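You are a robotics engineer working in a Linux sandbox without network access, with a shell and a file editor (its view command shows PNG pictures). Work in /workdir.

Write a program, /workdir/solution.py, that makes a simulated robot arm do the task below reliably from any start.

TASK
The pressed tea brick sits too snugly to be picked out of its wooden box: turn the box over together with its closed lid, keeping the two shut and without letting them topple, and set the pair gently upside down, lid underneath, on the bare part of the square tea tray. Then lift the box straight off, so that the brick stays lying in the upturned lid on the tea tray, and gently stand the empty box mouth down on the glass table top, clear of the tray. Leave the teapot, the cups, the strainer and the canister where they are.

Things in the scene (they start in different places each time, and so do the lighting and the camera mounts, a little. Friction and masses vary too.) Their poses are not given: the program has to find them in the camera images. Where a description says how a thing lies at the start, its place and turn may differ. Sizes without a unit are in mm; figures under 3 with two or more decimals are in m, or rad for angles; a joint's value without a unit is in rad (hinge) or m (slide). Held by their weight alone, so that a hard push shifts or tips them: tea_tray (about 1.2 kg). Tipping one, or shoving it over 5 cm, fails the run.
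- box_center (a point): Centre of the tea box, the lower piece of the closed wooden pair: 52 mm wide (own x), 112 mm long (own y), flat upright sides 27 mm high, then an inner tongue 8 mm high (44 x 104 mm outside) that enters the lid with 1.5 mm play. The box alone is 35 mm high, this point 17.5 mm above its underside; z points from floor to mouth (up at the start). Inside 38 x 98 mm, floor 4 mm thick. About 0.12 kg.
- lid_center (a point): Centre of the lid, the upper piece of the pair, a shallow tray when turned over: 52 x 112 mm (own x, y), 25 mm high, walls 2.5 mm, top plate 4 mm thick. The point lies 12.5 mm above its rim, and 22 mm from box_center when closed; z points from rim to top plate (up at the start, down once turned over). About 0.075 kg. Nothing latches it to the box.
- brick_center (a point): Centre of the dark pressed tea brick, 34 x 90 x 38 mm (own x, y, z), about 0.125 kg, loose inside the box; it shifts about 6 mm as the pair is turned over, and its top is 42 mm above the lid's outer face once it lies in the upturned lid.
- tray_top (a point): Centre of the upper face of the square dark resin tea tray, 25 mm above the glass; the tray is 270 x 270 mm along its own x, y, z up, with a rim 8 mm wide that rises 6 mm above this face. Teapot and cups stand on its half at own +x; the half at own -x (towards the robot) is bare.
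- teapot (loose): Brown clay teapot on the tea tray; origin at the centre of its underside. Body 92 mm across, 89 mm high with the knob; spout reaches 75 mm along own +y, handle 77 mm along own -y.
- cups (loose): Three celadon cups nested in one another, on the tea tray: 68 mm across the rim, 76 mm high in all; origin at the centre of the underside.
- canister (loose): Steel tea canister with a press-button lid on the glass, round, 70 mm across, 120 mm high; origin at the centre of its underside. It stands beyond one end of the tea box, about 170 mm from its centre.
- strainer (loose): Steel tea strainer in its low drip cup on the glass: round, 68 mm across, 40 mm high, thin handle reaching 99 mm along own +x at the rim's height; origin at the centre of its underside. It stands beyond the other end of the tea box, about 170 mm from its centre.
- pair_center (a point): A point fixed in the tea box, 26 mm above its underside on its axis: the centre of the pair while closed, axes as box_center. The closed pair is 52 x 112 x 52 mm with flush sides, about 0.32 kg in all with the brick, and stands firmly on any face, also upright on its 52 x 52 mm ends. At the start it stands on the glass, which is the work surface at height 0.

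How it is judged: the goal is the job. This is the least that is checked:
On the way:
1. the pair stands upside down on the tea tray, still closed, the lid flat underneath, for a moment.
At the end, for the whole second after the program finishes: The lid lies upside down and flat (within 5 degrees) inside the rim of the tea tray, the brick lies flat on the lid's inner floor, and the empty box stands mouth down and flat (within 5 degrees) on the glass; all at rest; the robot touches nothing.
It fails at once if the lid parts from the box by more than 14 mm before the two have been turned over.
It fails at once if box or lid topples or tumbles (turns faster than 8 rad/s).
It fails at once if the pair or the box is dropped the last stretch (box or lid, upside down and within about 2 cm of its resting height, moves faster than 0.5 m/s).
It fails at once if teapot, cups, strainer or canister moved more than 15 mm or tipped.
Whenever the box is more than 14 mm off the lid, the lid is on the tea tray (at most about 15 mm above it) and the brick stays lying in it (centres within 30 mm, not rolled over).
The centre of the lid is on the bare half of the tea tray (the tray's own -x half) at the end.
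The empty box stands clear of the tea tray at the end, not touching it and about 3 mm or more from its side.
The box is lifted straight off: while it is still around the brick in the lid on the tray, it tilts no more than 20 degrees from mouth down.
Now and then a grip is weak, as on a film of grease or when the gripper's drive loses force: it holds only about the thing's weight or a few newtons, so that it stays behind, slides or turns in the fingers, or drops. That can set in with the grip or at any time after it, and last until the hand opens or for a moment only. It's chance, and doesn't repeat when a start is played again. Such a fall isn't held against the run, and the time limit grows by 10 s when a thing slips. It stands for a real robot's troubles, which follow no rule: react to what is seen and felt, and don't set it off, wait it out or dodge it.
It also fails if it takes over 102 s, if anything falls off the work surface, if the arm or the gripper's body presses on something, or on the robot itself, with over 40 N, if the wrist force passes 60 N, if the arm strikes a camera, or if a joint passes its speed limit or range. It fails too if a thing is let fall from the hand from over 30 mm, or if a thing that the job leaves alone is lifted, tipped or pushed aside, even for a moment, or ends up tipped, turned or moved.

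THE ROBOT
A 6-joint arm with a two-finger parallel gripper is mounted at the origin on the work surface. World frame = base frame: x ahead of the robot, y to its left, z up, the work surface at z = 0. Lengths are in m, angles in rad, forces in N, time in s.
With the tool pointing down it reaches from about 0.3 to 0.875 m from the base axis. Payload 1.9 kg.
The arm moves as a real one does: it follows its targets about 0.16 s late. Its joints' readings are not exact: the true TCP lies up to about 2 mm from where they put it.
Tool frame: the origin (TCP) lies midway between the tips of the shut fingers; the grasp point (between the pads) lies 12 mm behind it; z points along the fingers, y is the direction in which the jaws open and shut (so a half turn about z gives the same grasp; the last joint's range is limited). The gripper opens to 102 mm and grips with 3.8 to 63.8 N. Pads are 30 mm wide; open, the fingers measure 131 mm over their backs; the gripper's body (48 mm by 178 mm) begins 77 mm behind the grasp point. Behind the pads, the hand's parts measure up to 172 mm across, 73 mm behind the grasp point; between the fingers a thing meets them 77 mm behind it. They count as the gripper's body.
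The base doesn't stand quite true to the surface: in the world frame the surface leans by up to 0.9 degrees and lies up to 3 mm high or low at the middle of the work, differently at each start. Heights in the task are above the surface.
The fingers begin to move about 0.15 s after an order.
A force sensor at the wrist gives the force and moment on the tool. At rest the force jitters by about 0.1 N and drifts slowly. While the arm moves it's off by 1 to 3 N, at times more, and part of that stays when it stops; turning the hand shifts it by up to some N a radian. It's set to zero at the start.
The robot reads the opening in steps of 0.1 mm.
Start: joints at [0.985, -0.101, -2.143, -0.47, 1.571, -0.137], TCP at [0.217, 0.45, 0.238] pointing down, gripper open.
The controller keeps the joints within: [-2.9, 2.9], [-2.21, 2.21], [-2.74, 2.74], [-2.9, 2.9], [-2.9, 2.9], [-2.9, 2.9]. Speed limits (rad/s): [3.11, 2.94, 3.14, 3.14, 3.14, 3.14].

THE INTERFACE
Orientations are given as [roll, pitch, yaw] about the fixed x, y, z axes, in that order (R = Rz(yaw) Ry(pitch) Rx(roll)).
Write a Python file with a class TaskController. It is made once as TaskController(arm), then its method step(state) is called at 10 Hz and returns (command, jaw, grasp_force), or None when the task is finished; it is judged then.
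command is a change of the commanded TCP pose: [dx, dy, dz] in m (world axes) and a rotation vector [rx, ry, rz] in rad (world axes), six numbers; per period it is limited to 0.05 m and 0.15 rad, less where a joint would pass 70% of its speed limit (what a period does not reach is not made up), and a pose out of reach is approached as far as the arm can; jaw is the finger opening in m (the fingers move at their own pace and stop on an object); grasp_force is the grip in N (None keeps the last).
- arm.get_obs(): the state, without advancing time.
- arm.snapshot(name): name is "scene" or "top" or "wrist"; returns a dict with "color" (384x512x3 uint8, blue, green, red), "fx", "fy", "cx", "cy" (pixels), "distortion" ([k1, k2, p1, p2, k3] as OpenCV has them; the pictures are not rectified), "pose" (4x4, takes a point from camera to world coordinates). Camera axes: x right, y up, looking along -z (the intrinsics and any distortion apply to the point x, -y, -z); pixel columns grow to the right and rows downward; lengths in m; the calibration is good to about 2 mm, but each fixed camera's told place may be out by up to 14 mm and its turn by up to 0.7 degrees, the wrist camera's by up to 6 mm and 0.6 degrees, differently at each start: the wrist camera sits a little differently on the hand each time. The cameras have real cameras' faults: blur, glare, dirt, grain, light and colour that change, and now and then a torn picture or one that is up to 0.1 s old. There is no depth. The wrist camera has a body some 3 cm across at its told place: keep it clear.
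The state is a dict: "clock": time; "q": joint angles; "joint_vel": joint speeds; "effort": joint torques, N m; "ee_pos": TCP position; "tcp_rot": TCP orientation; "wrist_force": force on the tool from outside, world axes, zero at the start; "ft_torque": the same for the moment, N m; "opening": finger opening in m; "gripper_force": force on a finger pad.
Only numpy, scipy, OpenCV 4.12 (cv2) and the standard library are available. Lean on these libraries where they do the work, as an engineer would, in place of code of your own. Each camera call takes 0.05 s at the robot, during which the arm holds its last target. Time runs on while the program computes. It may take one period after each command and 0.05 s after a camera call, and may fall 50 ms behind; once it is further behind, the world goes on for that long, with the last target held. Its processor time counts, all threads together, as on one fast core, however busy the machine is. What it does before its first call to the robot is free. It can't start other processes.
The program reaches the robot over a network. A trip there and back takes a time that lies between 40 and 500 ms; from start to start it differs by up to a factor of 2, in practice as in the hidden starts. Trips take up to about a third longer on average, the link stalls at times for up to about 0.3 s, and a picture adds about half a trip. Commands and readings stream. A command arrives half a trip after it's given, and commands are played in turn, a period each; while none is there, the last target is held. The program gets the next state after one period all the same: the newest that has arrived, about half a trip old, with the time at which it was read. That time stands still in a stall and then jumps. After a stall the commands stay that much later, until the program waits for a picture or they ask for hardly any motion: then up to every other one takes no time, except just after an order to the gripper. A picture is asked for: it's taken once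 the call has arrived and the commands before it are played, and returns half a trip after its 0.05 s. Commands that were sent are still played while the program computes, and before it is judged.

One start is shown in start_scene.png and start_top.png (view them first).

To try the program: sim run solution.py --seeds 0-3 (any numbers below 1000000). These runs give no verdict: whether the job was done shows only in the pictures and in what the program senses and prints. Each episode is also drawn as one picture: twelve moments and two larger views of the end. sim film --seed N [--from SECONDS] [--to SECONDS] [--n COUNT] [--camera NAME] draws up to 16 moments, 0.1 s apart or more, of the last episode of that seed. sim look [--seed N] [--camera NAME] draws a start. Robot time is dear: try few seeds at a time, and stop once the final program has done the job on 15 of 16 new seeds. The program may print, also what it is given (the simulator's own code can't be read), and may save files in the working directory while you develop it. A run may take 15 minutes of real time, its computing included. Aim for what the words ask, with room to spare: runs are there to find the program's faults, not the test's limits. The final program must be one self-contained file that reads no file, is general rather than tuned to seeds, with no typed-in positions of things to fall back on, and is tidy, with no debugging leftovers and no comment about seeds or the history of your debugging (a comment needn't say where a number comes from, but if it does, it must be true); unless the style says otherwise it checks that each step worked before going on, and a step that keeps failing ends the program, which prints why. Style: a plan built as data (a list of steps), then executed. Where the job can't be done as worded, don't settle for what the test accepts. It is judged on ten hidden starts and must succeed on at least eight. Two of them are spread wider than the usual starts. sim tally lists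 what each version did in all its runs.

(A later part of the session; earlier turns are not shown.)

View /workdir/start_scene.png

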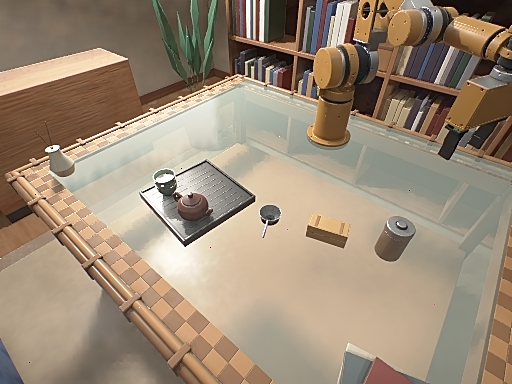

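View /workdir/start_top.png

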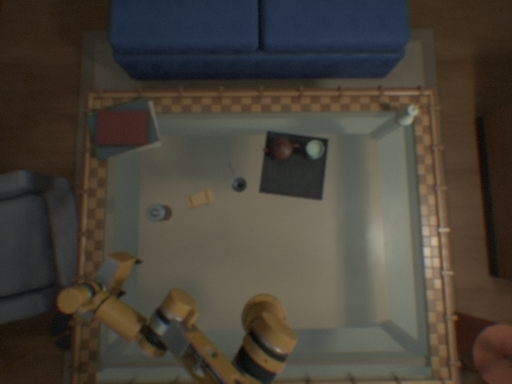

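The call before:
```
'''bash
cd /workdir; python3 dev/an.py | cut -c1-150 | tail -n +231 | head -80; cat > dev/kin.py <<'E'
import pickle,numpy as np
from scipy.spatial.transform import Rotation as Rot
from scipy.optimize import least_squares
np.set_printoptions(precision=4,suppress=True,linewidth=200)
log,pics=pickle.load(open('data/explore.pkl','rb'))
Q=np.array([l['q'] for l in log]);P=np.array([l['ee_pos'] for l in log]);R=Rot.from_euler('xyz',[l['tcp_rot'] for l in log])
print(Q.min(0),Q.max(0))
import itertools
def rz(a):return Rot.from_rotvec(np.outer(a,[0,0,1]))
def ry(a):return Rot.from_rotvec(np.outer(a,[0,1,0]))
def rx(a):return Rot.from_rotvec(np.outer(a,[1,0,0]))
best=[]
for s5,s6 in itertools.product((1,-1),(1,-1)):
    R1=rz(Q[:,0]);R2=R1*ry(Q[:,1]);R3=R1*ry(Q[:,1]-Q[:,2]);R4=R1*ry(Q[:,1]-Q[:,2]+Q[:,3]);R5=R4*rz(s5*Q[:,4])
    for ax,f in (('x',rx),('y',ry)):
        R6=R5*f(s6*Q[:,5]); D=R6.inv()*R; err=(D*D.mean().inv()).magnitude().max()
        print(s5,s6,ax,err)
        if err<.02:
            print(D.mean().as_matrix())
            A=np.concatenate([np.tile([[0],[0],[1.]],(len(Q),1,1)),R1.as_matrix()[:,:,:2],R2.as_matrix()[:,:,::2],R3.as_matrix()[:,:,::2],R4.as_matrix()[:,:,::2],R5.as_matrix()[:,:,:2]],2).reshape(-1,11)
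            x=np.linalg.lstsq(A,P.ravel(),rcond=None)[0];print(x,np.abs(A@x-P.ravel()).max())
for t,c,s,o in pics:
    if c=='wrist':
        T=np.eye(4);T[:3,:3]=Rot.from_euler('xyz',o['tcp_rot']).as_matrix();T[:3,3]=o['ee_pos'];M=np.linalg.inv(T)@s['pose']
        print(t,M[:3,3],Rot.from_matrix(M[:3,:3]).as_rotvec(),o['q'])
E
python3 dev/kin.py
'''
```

```text
487 lift 53.77 cz 53.5 [ 0.3  0.3 -3.4] [ 0.1 -0.   0. ] F [ 0.3 -0.2 -0.1] T [ -2.4 -12.    0.7] 52.0 2.6
488 lift 53.87 cz 56.3 [ 0.2  0.4 -6.2] [ 0.1 -0.   0. ] F [ 0.1 -0.3 -0.5] T [ -5.1 -12.    1.5] 52.0 2.6
489 lift 53.98 cz 59.7 [-0.   0.6 -8.8] [0.1 0.1 0. ] F [ 0.5 -0.2 -0.6] T [ -0.8 -12.    1.2] 52.0 2.6
490 lift 54.08 cz 63.5 [ -0.    0.6 -10.6] [ 0.1  0.  -0. ] F [ 0.1 -0.1 -0.4] T [-2.  -4.6  1.8] 52.0 2.6
491 lift 54.17 cz 67.6 [ -0.    0.6 -12.1] [0.1 0.  0. ] F [ 0.3 -0.1  0.1] T [-0.8 -5.9  1.6] 52.0 2.6
492 lift 54.27 cz 72.0 [ -0.2   0.7 -13.4] [ 0.1  0.  -0. ] F [ 0.2 -0.3 -0.4] T [-2.4 -6.   0.2] 52.0 2.6
493 lift 54.38 cz 76.5 [ -0.3   0.8 -14.4] [ 0.1  0.  -0. ] F [ 0.5  0.2 -0.3] T [-0.3  1.6  0.1] 52.0 2.6
494 lift 54.47 cz 81.0 [ -0.1   0.6 -15.1] [ 0.1  0.  -0. ] F [-0.8  0.3 -0.5] T [-0.9  3.7  0.8] 52.0 2.6
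495 lift 54.58 cz 85.4 [  0.1   0.5 -14.7] [ 0.1 -0.  -0. ] F [ 0.2 -0.1 -0.4] T [ 1.1 -6.7 -0.8] 51.7 2.3
496 lift 54.67 cz 89.5 [  0.4   0.2 -14.2] [ 0.1 -0.  -0. ] F [0.1 0.2 0. ] T [-0.8  1.2 -0.5] 33.8 0.0
497 lift 54.76 cz 93.3 [  0.2   0.3 -14.4] [ 0.1 -0.  -0. ] F [ 0.1  0.5 -0.6] T [-1.4  0.9 -0.9] 30.6 0.0
498 lift 54.88 cz 96.7 [  0.2   0.3 -12.7] [ 0.1 -0.  -0. ] F [-0.8  0.3 -0. ] T [-1.1  1.4 -0.4] 30.1 0.0
499 lift 54.97 cz 99.5 [  0.3   0.3 -11.6] [ 0.1 -0.  -0. ] F [ 0.3 -0.1 -0.1] T [-1.   1.   0.9] 30.1 0.0
500 lift 55.08 cz 101.6 [ 0.3  0.3 -9.5] [ 0.1 -0.  -0. ] F [ 0.   0.1 -0.3] T [-1.3  1.9 -0.5] 30.1 0.0
501 lift 55.17 cz 103.0 [ 0.3  0.3 -7.3] [ 0.1 -0.  -0. ] F [ 0.1  0.3 -0.5] T [-0.   0.7 -0.5] 30.1 0.0
502 lift 55.26 cz 103.5 [ 0.3  0.3 -5.3] [ 0.1 -0.  -0. ] F [ 0.1 -0.2 -0.2] T [-0.9  1.   0.3] 30.1 0.0
503 lift 55.38 cz 103.5 [ 0.3  0.3 -2.4] [ 0.1 -0.  -0. ] F [-0.  -0.   0.1] T [-1.   0.4 -0.4] 30.1 0.0
504 lift 55.48 cz 103.5 [ 0.3  0.3 -0.7] [ 0.1 -0.  -0. ] F [-0.5 -0.1 -0.4] T [-0.3  0.6  0.6] 30.1 0.0
505 lift 55.58 cz 103.5 [0.3 0.3 0.1] [ 0.1 -0.  -0. ] F [-0.5 -0.1 -0.2] T [-1.2  1.2 -0.2] 30.1 0.0
506 lift 55.67 cz 103.5 [0.2 0.4 0.3] [ 0.1  0.  -0. ] F [-0.3 -0.1 -0. ] T [-1.   1.7  0.6] 30.1 0.0
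510 carry 56.65 cz 101.8 [ -2.5 -17.7   2.4] [ 0.1 -0.   4.6] F [-0.6 -0.1 -0.2] T [-3.5  1.9 -0.5] 30.1 0.0
516 carry 57.26 cz 94.6 [ -7.9 -50.7   5.3] [ 0.1 -0.  13.6] F [-0.3 -0.1 -0.3] T [-1.4  2.2  0.3] 30.1 0.0
522 carry 57.86 cz 85.0 [ -9.6 -61.4   6.7] [ 0.  -0.1 16.6] F [ 0.  -0.8 -0.9] T [-1.6 -0.3 -0.7] 30.1 0.0
528 carry 58.45 cz 76.6 [ -8.5 -50.5   5.3] [ 0.1 -0.  13.8] F [ 0.7  0.1 -1.1] T [-0.7  0.2  0.4] 30.1 0.0
534 carry 59.06 cz 73.0 [ -3.4 -18.2   2.4] [ 0.  -0.   5.2] F [ 0.5 -0.2 -0.1] T [-0.3 -0.2 -0.3] 30.1 0.0
540 carry 60.27 cz 68.6 [0.3 0.4 4.9] [-0.  -0.1 -0. ] F [ 0.1 -0.5  0.1] T [-1.8 -0.1  0.4] 30.1 0.0
546 carry 60.87 cz 32.1 [ 0.4  0.4 22.9] [-0.  -0.1  0. ] F [ 0.2 -0.5 -0.5] T [-1.3  0.6 -1. ] 30.1 0.0
550 down 61.27 cz 22.4 [-0.7  0.2  7.5] [-0.   0.1  0. ] F [-0.3 -1.1  0.2] T [-0.7  0.5 -0.1] 30.1 0.0
551 down 61.38 cz 21.8 [-0.7  0.2  4. ] [-0.   0.1  0. ] F [ 0.1 -0.2 -0.2] T [-0.6 -0.2  0.3] 30.1 0.0
552 down 61.48 cz 21.2 [-0.3  0.3  2.9] [-0.  0.  0.] F [ 0.2 -0.4  0.1] T [-0.5 -1.   0.2] 30.1 0.0
553 down 61.58 cz 20.6 [0.2 0.4 2.9] [-0.  -0.1  0. ] F [ 0.1 -0.5  0.1] T [-1.4  0.2 -0.9] 30.1 0.0
554 down 61.67 cz 20.0 [0.4 0.4 3.2] [-0.  -0.1  0. ] F [ 0.4 -0.2  0.1] T [-1.2 -0.8 -0.2] 30.1 0.0
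555 down 61.77 cz 19.4 [0.5 0.4 3.1] [-0.  -0.1  0. ] F [ 0.3 -0.6 -0.2] T [-1.4  0.6 -1.2] 30.1 0.0
556 down 61.86 cz 18.8 [0.4 0.4 3. ] [-0.  -0.1  0. ] F [ 0.2 -0.2 -0.2] T [-2.4  1.2 -0.2] 30.1 0.0
557 down 61.98 cz 18.2 [0.3 0.4 2.8] [-0.  -0.1  0. ] F [ 0.3 -0.3 -0.2] T [-1.4  0.4  0. ] 30.1 0.0
558 down 62.08 cz 17.6 [0.3 0.4 2.7] [-0.  -0.1  0. ] F [ 0.3 -0.5 -0.3] T [-1.7 -1.1  0.1] 30.1 0.0
559 down 62.17 cz 17.0 [0.3 0.4 2.7] [-0.  -0.1  0. ] F [ 0.3 -0.5 -0. ] T [-1.2  0.1  0.2] 30.1 0.0
560 down 62.27 cz 16.4 [0.3 0.4 2.7] [-0.  -0.1  0. ] F [ 0.4 -0.4 -0.3] T [-0.4  0.3 -0.1] 30.1 0.0
561 down 62.38 cz 15.8 [0.3 0.4 2.7] [-0.  -0.1  0. ] F [ 0.1 -0.4 -0.3] T [-1.2  0.3 -0.4] 30.1 0.0
562 down 62.48 cz 15.2 [0.3 0.4 2.6] [-0.  -0.1  0. ] F [ 0.1 -0.4  0.1] T [-1.1  0.5  0.6] 30.1 0.0
563 down 62.56 cz 14.6 [0.3 0.4 2.7] [-0.  -0.1 -0. ] F [-0.2 -0.5 -0.1] T [-1.8 -0.  -0.8] 30.1 0.0
564 down 62.67 cz 14.0 [0.3 0.4 2.6] [-0.  -0.1  0. ] F [ 0.1 -0.4 -0. ] T [-2.  -0.2 -0.4] 30.1 0.0
565 down 62.77 cz 13.4 [0.3 0.4 2.7] [-0.  -0.1  0. ] F [-0.1 -0.4 -0.1] T [-1.3  0.2  0.4] 30.1 0.0
566 down 62.87 cz 12.8 [0.3 0.4 2.7] [-0.  -0.1 -0. ] F [-0.  -0.3  0.1] T [-1.5 -0.5 -0.3] 30.1 0.0
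567 down 62.98 cz 12.2 [0.3 0.4 2.6] [-0.  -0.1  0. ] F [-0.1 -0.2  0.1] T [-0.7 -0.  -0. ] 30.1 0.0
568 down 63.07 cz 11.6 [0.3 0.4 2.7] [-0.  -0.1  0. ] F [-0.4 -0.4 -0.1] T [-0.2 -0.   0.5] 30.1 0.0
569 down 63.17 cz 11.0 [0.3 0.4 2.7] [-0.  -0.1  0. ] F [-0.2 -0.3  0.2] T [-1.3  0.3 -0.1] 30.1 0.0
570 down 63.27 cz 10.4 [0.3 0.4 2.6] [-0.  -0.1  0. ] F [-0.  -0.3  0.2] T [-2.3  0.1  0.6] 30.1 0.0
571 down 63.38 cz 9.8 [0.3 0.4 2.6] [-0.  -0.1  0. ] F [-0.1 -0.3 -0. ] T [-1.5 -0.5 -0.7] 30.1 0.0
572 down 63.48 cz 9.2 [0.3 0.4 2.6] [-0.  -0.1  0. ] F [-0.  -0.2 -0.1] T [-0.7 -0.2 -0.4] 30.1 0.0
573 down 63.58 cz 8.6 [0.3 0.4 2.6] [-0.  -0.1  0. ] F [ 0.1 -0.2 -0.1] T [-1.2  0.5  0.2] 30.1 0.0
574 down 63.67 cz 8.0 [0.3 0.4 2.7] [-0.  -0.1  0. ] F [-0.  -0.4 -0.2] T [-1.3 -0.4 -1.4] 30.1 0.0
575 down 63.77 cz 7.4 [0.3 0.4 2.7] [-0.  -0.1  0. ] F [ 0.1 -0.3 -0.1] T [-2.1 -0.4  0.1] 30.1 0.0
576 down 63.87 cz 6.8 [0.3 0.4 2.7] [-0.  -0.1  0. ] F [-0.  -0.4 -0.4] T [-2.4 -0.1  0.3] 30.1 0.0
577 down 63.97 cz 6.2 [0.3 0.4 2.7] [-0.  -0.1  0. ] F [-0.2 -0.4 -0.3] T [-2.   1.4  0.4] 30.1 0.0
578 down 64.08 cz 5.6 [0.3 0.4 2.6] [-0.  -0.1  0. ] F [ 0.2 -0.5 -0.2] T [-1.5  0.8 -1. ] 30.1 0.0
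579 down 64.17 cz 5.0 [0.3 0.4 2.7] [-0.  -0.1  0. ] F [ 0.7 -0.6 -0.3] T [-1.7  0.1 -0.6] 30.1 0.0
580 down 64.28 cz 4.4 [0.3 0.4 2.6] [-0.  -0.1  0. ] F [ 0.1 -0.4 -0.2] T [-0.5 -1.  -0.9] 30.1 0.0
581 down 64.38 cz 3.8 [0.3 0.4 2.6] [-0.  -0.1  0. ] F [ 0.4 -0.7 -0.1] T [-2.9  0.1 -0. ] 30.1 0.0
582 down 64.47 cz 3.2 [0.3 0.4 2.6] [-0.  -0.1  0. ] F [ 0.3 -0.4 -0.2] T [-0.3  0.1 -0.1] 30.1 0.0
583 down 64.57 cz 2.6 [0.3 0.4 2.7] [-0.  -0.1  0. ] F [ 0.2 -0.6 -0.1] T [-0.9  0.3 -0.3] 30.1 0.0
584 down 64.67 cz 2.0 [0.3 0.4 2.7] [-0.  -0.1  0. ] F [ 0.1 -0.3 -0.1] T [-1.4  0.4  0. ] 30.1 0.0
585 down 64.78 cz 1.4 [0.3 0.4 2.6] [-0.  -0.1  0. ] F [-0.1 -0.5 -0.1] T [-1.7 -0.  -0.5] 30.1 0.0
586 down 64.88 cz 0.8 [0.3 0.4 2.6] [-0.  -0.1  0. ] F [-0.1 -0.5  0.1] T [-1.4 -1.2 -1.8] 30.1 0.0
587 down 64.97 cz 0.2 [0.3 0.4 2.6] [-0.  -0.1  0. ] F [-0.2 -0.2 -0.2] T [-1.6  1.   0.2] 30.1 0.0
588 down 65.07 cz -0.4 [0.3 0.4 2.7] [-0.  -0.1  0. ] F [-0.3 -0.5 -0.1] T [-2.1  0.9 -0.2] 30.1 0.0
589 down 65.17 cz -1.0 [0.3 0.4 2.6] [-0.  -0.1  0. ] F [-0.1 -0.5 -0.1] T [-0.7  0.3 -0.7] 30.1 0.0
590 down 65.26 cz -1.6 [0.3 0.4 2.7] [-0.  -0.1  0. ] F [-0.3 -0.6 -0.2] T [-2.5  0.6 -0.9] 30.1 0.0
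591 down 65.38 cz -2.2 [0.3 0.4 2.6] [-0.  -0.1  0. ] F [-0.2 -0.7 -0.3] T [-1.7  1.3 -0.5] 30.1 0.0
592 down 65.47 cz -2.8 [0.3 0.4 2.6] [-0.  -0.1  0. ] F [-0.1 -0.5 -0.2] T [-1.7  1.2  0.7] 30.1 0.0
593 down 65.57 cz -3.4 [0.3 0.4 2.7] [-0.  -0.1  0. ] F [ 0.2 -0.4 -0.4] T [-1.9 -0.2  0.1] 30.1 0.0
594 down 65.67 cz -4.0 [0.3 0.4 2.7] [-0.  -0.1  0. ] F [ 0.4 -0.3 -0. ] T [-1.2  0.2 -0.8] 30.1 0.0
595 open 65.78 cz -4.0 [0.3 0.4 2.1] [-0.  -0.1  0. ] F [ 0.6 -0.5 -0.2] T [-1.5 -0.1  0.5] 30.1 0.0
596 open 65.88 cz -4.0 [0.3 0.4 1.6] [-0.  -0.1  0. ] F [-6.6 -1.3  9.7] T [-24.  137.7  -0.7] 30.1 5.0
597 open 65.97 cz -4.0 [0.4 0.4 1.5] [-0.  -0.2  0. ] F [-21.7  -4.3  28. ] T [-80.9 444.5  -1.6] 30.1 14.3
598 open 66.08 cz -4.0 [0.8 0.5 1.6] [ 0.  -0.2  0. ] F [-0.7 -0.5  3.7] T [-2.2  7.2 -0.3] 34.8 2.1
599 open 66.17 cz -4.0 [1.4 0.6 1.6] [ 0.  -0.3  0. ] F [-0.1  0.4  5.3] T [ 6.9 -3.9 -1.1] 57.7 2.8
600 open 66.27 cz -4.0 [1.5 0.6 1.6] [ 0.  -0.3  0. ] F [-0.1  0.7  5.2] T [17.7 -5.3  0.3] 87.0 2.7
601 open 66.37 cz -4.0 [1.5 0.6 1.6] [ 0.  -0.3  0. ] F [-0.2  1.   5.1] T [20.7 -5.1  1.4] 100.1 2.7
602 open 66.47 cz -4.0 [1.5 0.7 1.6] [ 0.  -0.3  0. ] F [0.3 2.7 5.1] T [ 41.9 -13.4   3.4] 101.7 2.6
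[-0.8495 -0.1294 -2.5917 -2.0749  0.8091 -2.586 ] [ 0.985   0.909  -1.5605  0.2061  2.3444  0.1782]
1 1 x 2.1703466481468827
1 1 y 3.1321233375998156
1 -1 x 2.1703466481468823
1 -1 y 1.1322097734007351e-15
[[ 0. -1.  0.]
 [ 0.  0. -1.]
 [ 1.  0.  0.]]
[ 0.287  -0.      0.0683  0.      0.3561 -0.      0.3591  0.      0.2112  0.     -0.24  ] 7.771561172376096e-16
-1 1 x 2.049701817332462
-1 1 y 1.65616413517933
-1 -1 x 2.337810891465789
-1 -1 y 3.1280294336059127
high [ 0.0741  0.0221 -0.1705] [2.0846 2.0835 0.2708] [ 0.0713  0.4419 -1.5606 -0.4322  1.5722 -1.4998]
low [ 0.074   0.0222 -0.1705] [2.0846 2.0837 0.271 ] [ 0.0709  0.5891 -1.6552 -0.675   1.5722 -1.4998]
pre [ 0.0741  0.0221 -0.1704] [2.0845 2.0833 0.2711] [-0.2645  0.6826 -1.6478 -0.5033  2.3231 -1.9378]
at [ 0.0739  0.0221 -0.1704] [2.0845 2.0838 0.2711] [-0.1646  0.8535 -1.6827 -0.8031  2.3442 -1.8013]
closed [ 0.074   0.0222 -0.1703] [2.0846 2.0837 0.2711] [-0.1643  0.8539 -1.6824 -0.8032  2.3443 -1.8012]
lifted [ 0.074   0.0221 -0.1703] [2.0846 2.0836 0.2711] [-0.1643  0.8265 -1.6876 -0.7807  2.3441 -1.8012]
mid [ 0.0738  0.0221 -0.1704] [2.0847 2.084  0.2706] [ 0.0289  0.3526 -2.3636 -1.1545  1.8723 -1.5395]
stand [ 0.0739  0.0222 -0.1705] [2.0847 2.084  0.2705] [ 0.4554  0.4668 -2.0348 -0.5179  0.8841 -0.9656]
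touch [ 0.074   0.0222 -0.1703] [2.0846 2.0837 0.2711] [ 0.4557  0.4931 -2.0363 -0.55    0.8793 -0.9654]
open [ 0.074   0.0221 -0.1703] [2.0846 2.0837 0.2711] [ 0.4557  0.4955 -2.0369 -0.5481  0.8839 -0.9655]
swing [ 0.0741  0.0221 -0.1703] [2.0847 2.0833 0.2714] [ 0.1675  0.3675 -2.3144 -1.1115  1.5721 -1.4041]
at2 [ 0.0741  0.0221 -0.1704] [2.0844 2.0832 0.2711] [-0.1796  0.4838 -2.3695 -1.1055  2.3415 -1.8231]
closed2 [ 0.074   0.0221 -0.1703] [2.0846 2.0837 0.2711] [-0.1802  0.4841 -2.3693 -1.1051  2.3416 -1.8233]
overtray [ 0.074   0.0222 -0.1703] [2.0848 2.0836 0.2712] [-0.8493  0.2498 -2.0658 -0.0995  2.0575 -2.586 ]
over [ 0.0737  0.0222 -0.1705] [2.0841 2.0843 0.2706] [-0.2339  0.8103 -2.5379 -2.0057  0.8139 -1.8945]
touch [ 0.074   0.0221 -0.1703] [2.0846 2.0837 0.2711] [-0.2331  0.9074 -2.505  -2.0749  0.8091 -1.894 ]
open [ 0.074   0.0222 -0.1703] [2.0846 2.0837 0.2711] [-0.2331  0.909  -2.5054 -2.07    0.8134 -1.8945]
above [ 0.0741  0.0221 -0.1702] [2.0848 2.0835 0.2713] [-0.5941 -0.0528 -2.4685 -0.8437  1.572  -2.1656]
closed3 [ 0.074   0.0221 -0.1703] [2.0846 2.0837 0.2711] [-0.595   0.2847 -2.5169 -1.2304  1.5722 -2.1658]
off [ 0.074   0.0221 -0.1702] [2.0848 2.0838 0.2711] [-0.595   0.0561 -2.4955 -0.9799  1.572  -2.1657]
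box [ 0.0739  0.0222 -0.1704] [2.0849 2.0836 0.271 ] [ 0.1777  0.2588 -2.399  -1.0887  1.5704  0.1782]
end [ 0.0739  0.0222 -0.1703] [2.0847 2.0837 0.271 ] [ 0.1782  0.0448 -2.3561 -0.8296  1.5701  0.1782]
lid [ 0.0739  0.022  -0.1704] [2.0849 2.0836 0.2707] [-0.3243 -0.0558 -1.8939  0.2087  1.4174 -0.2878]
```

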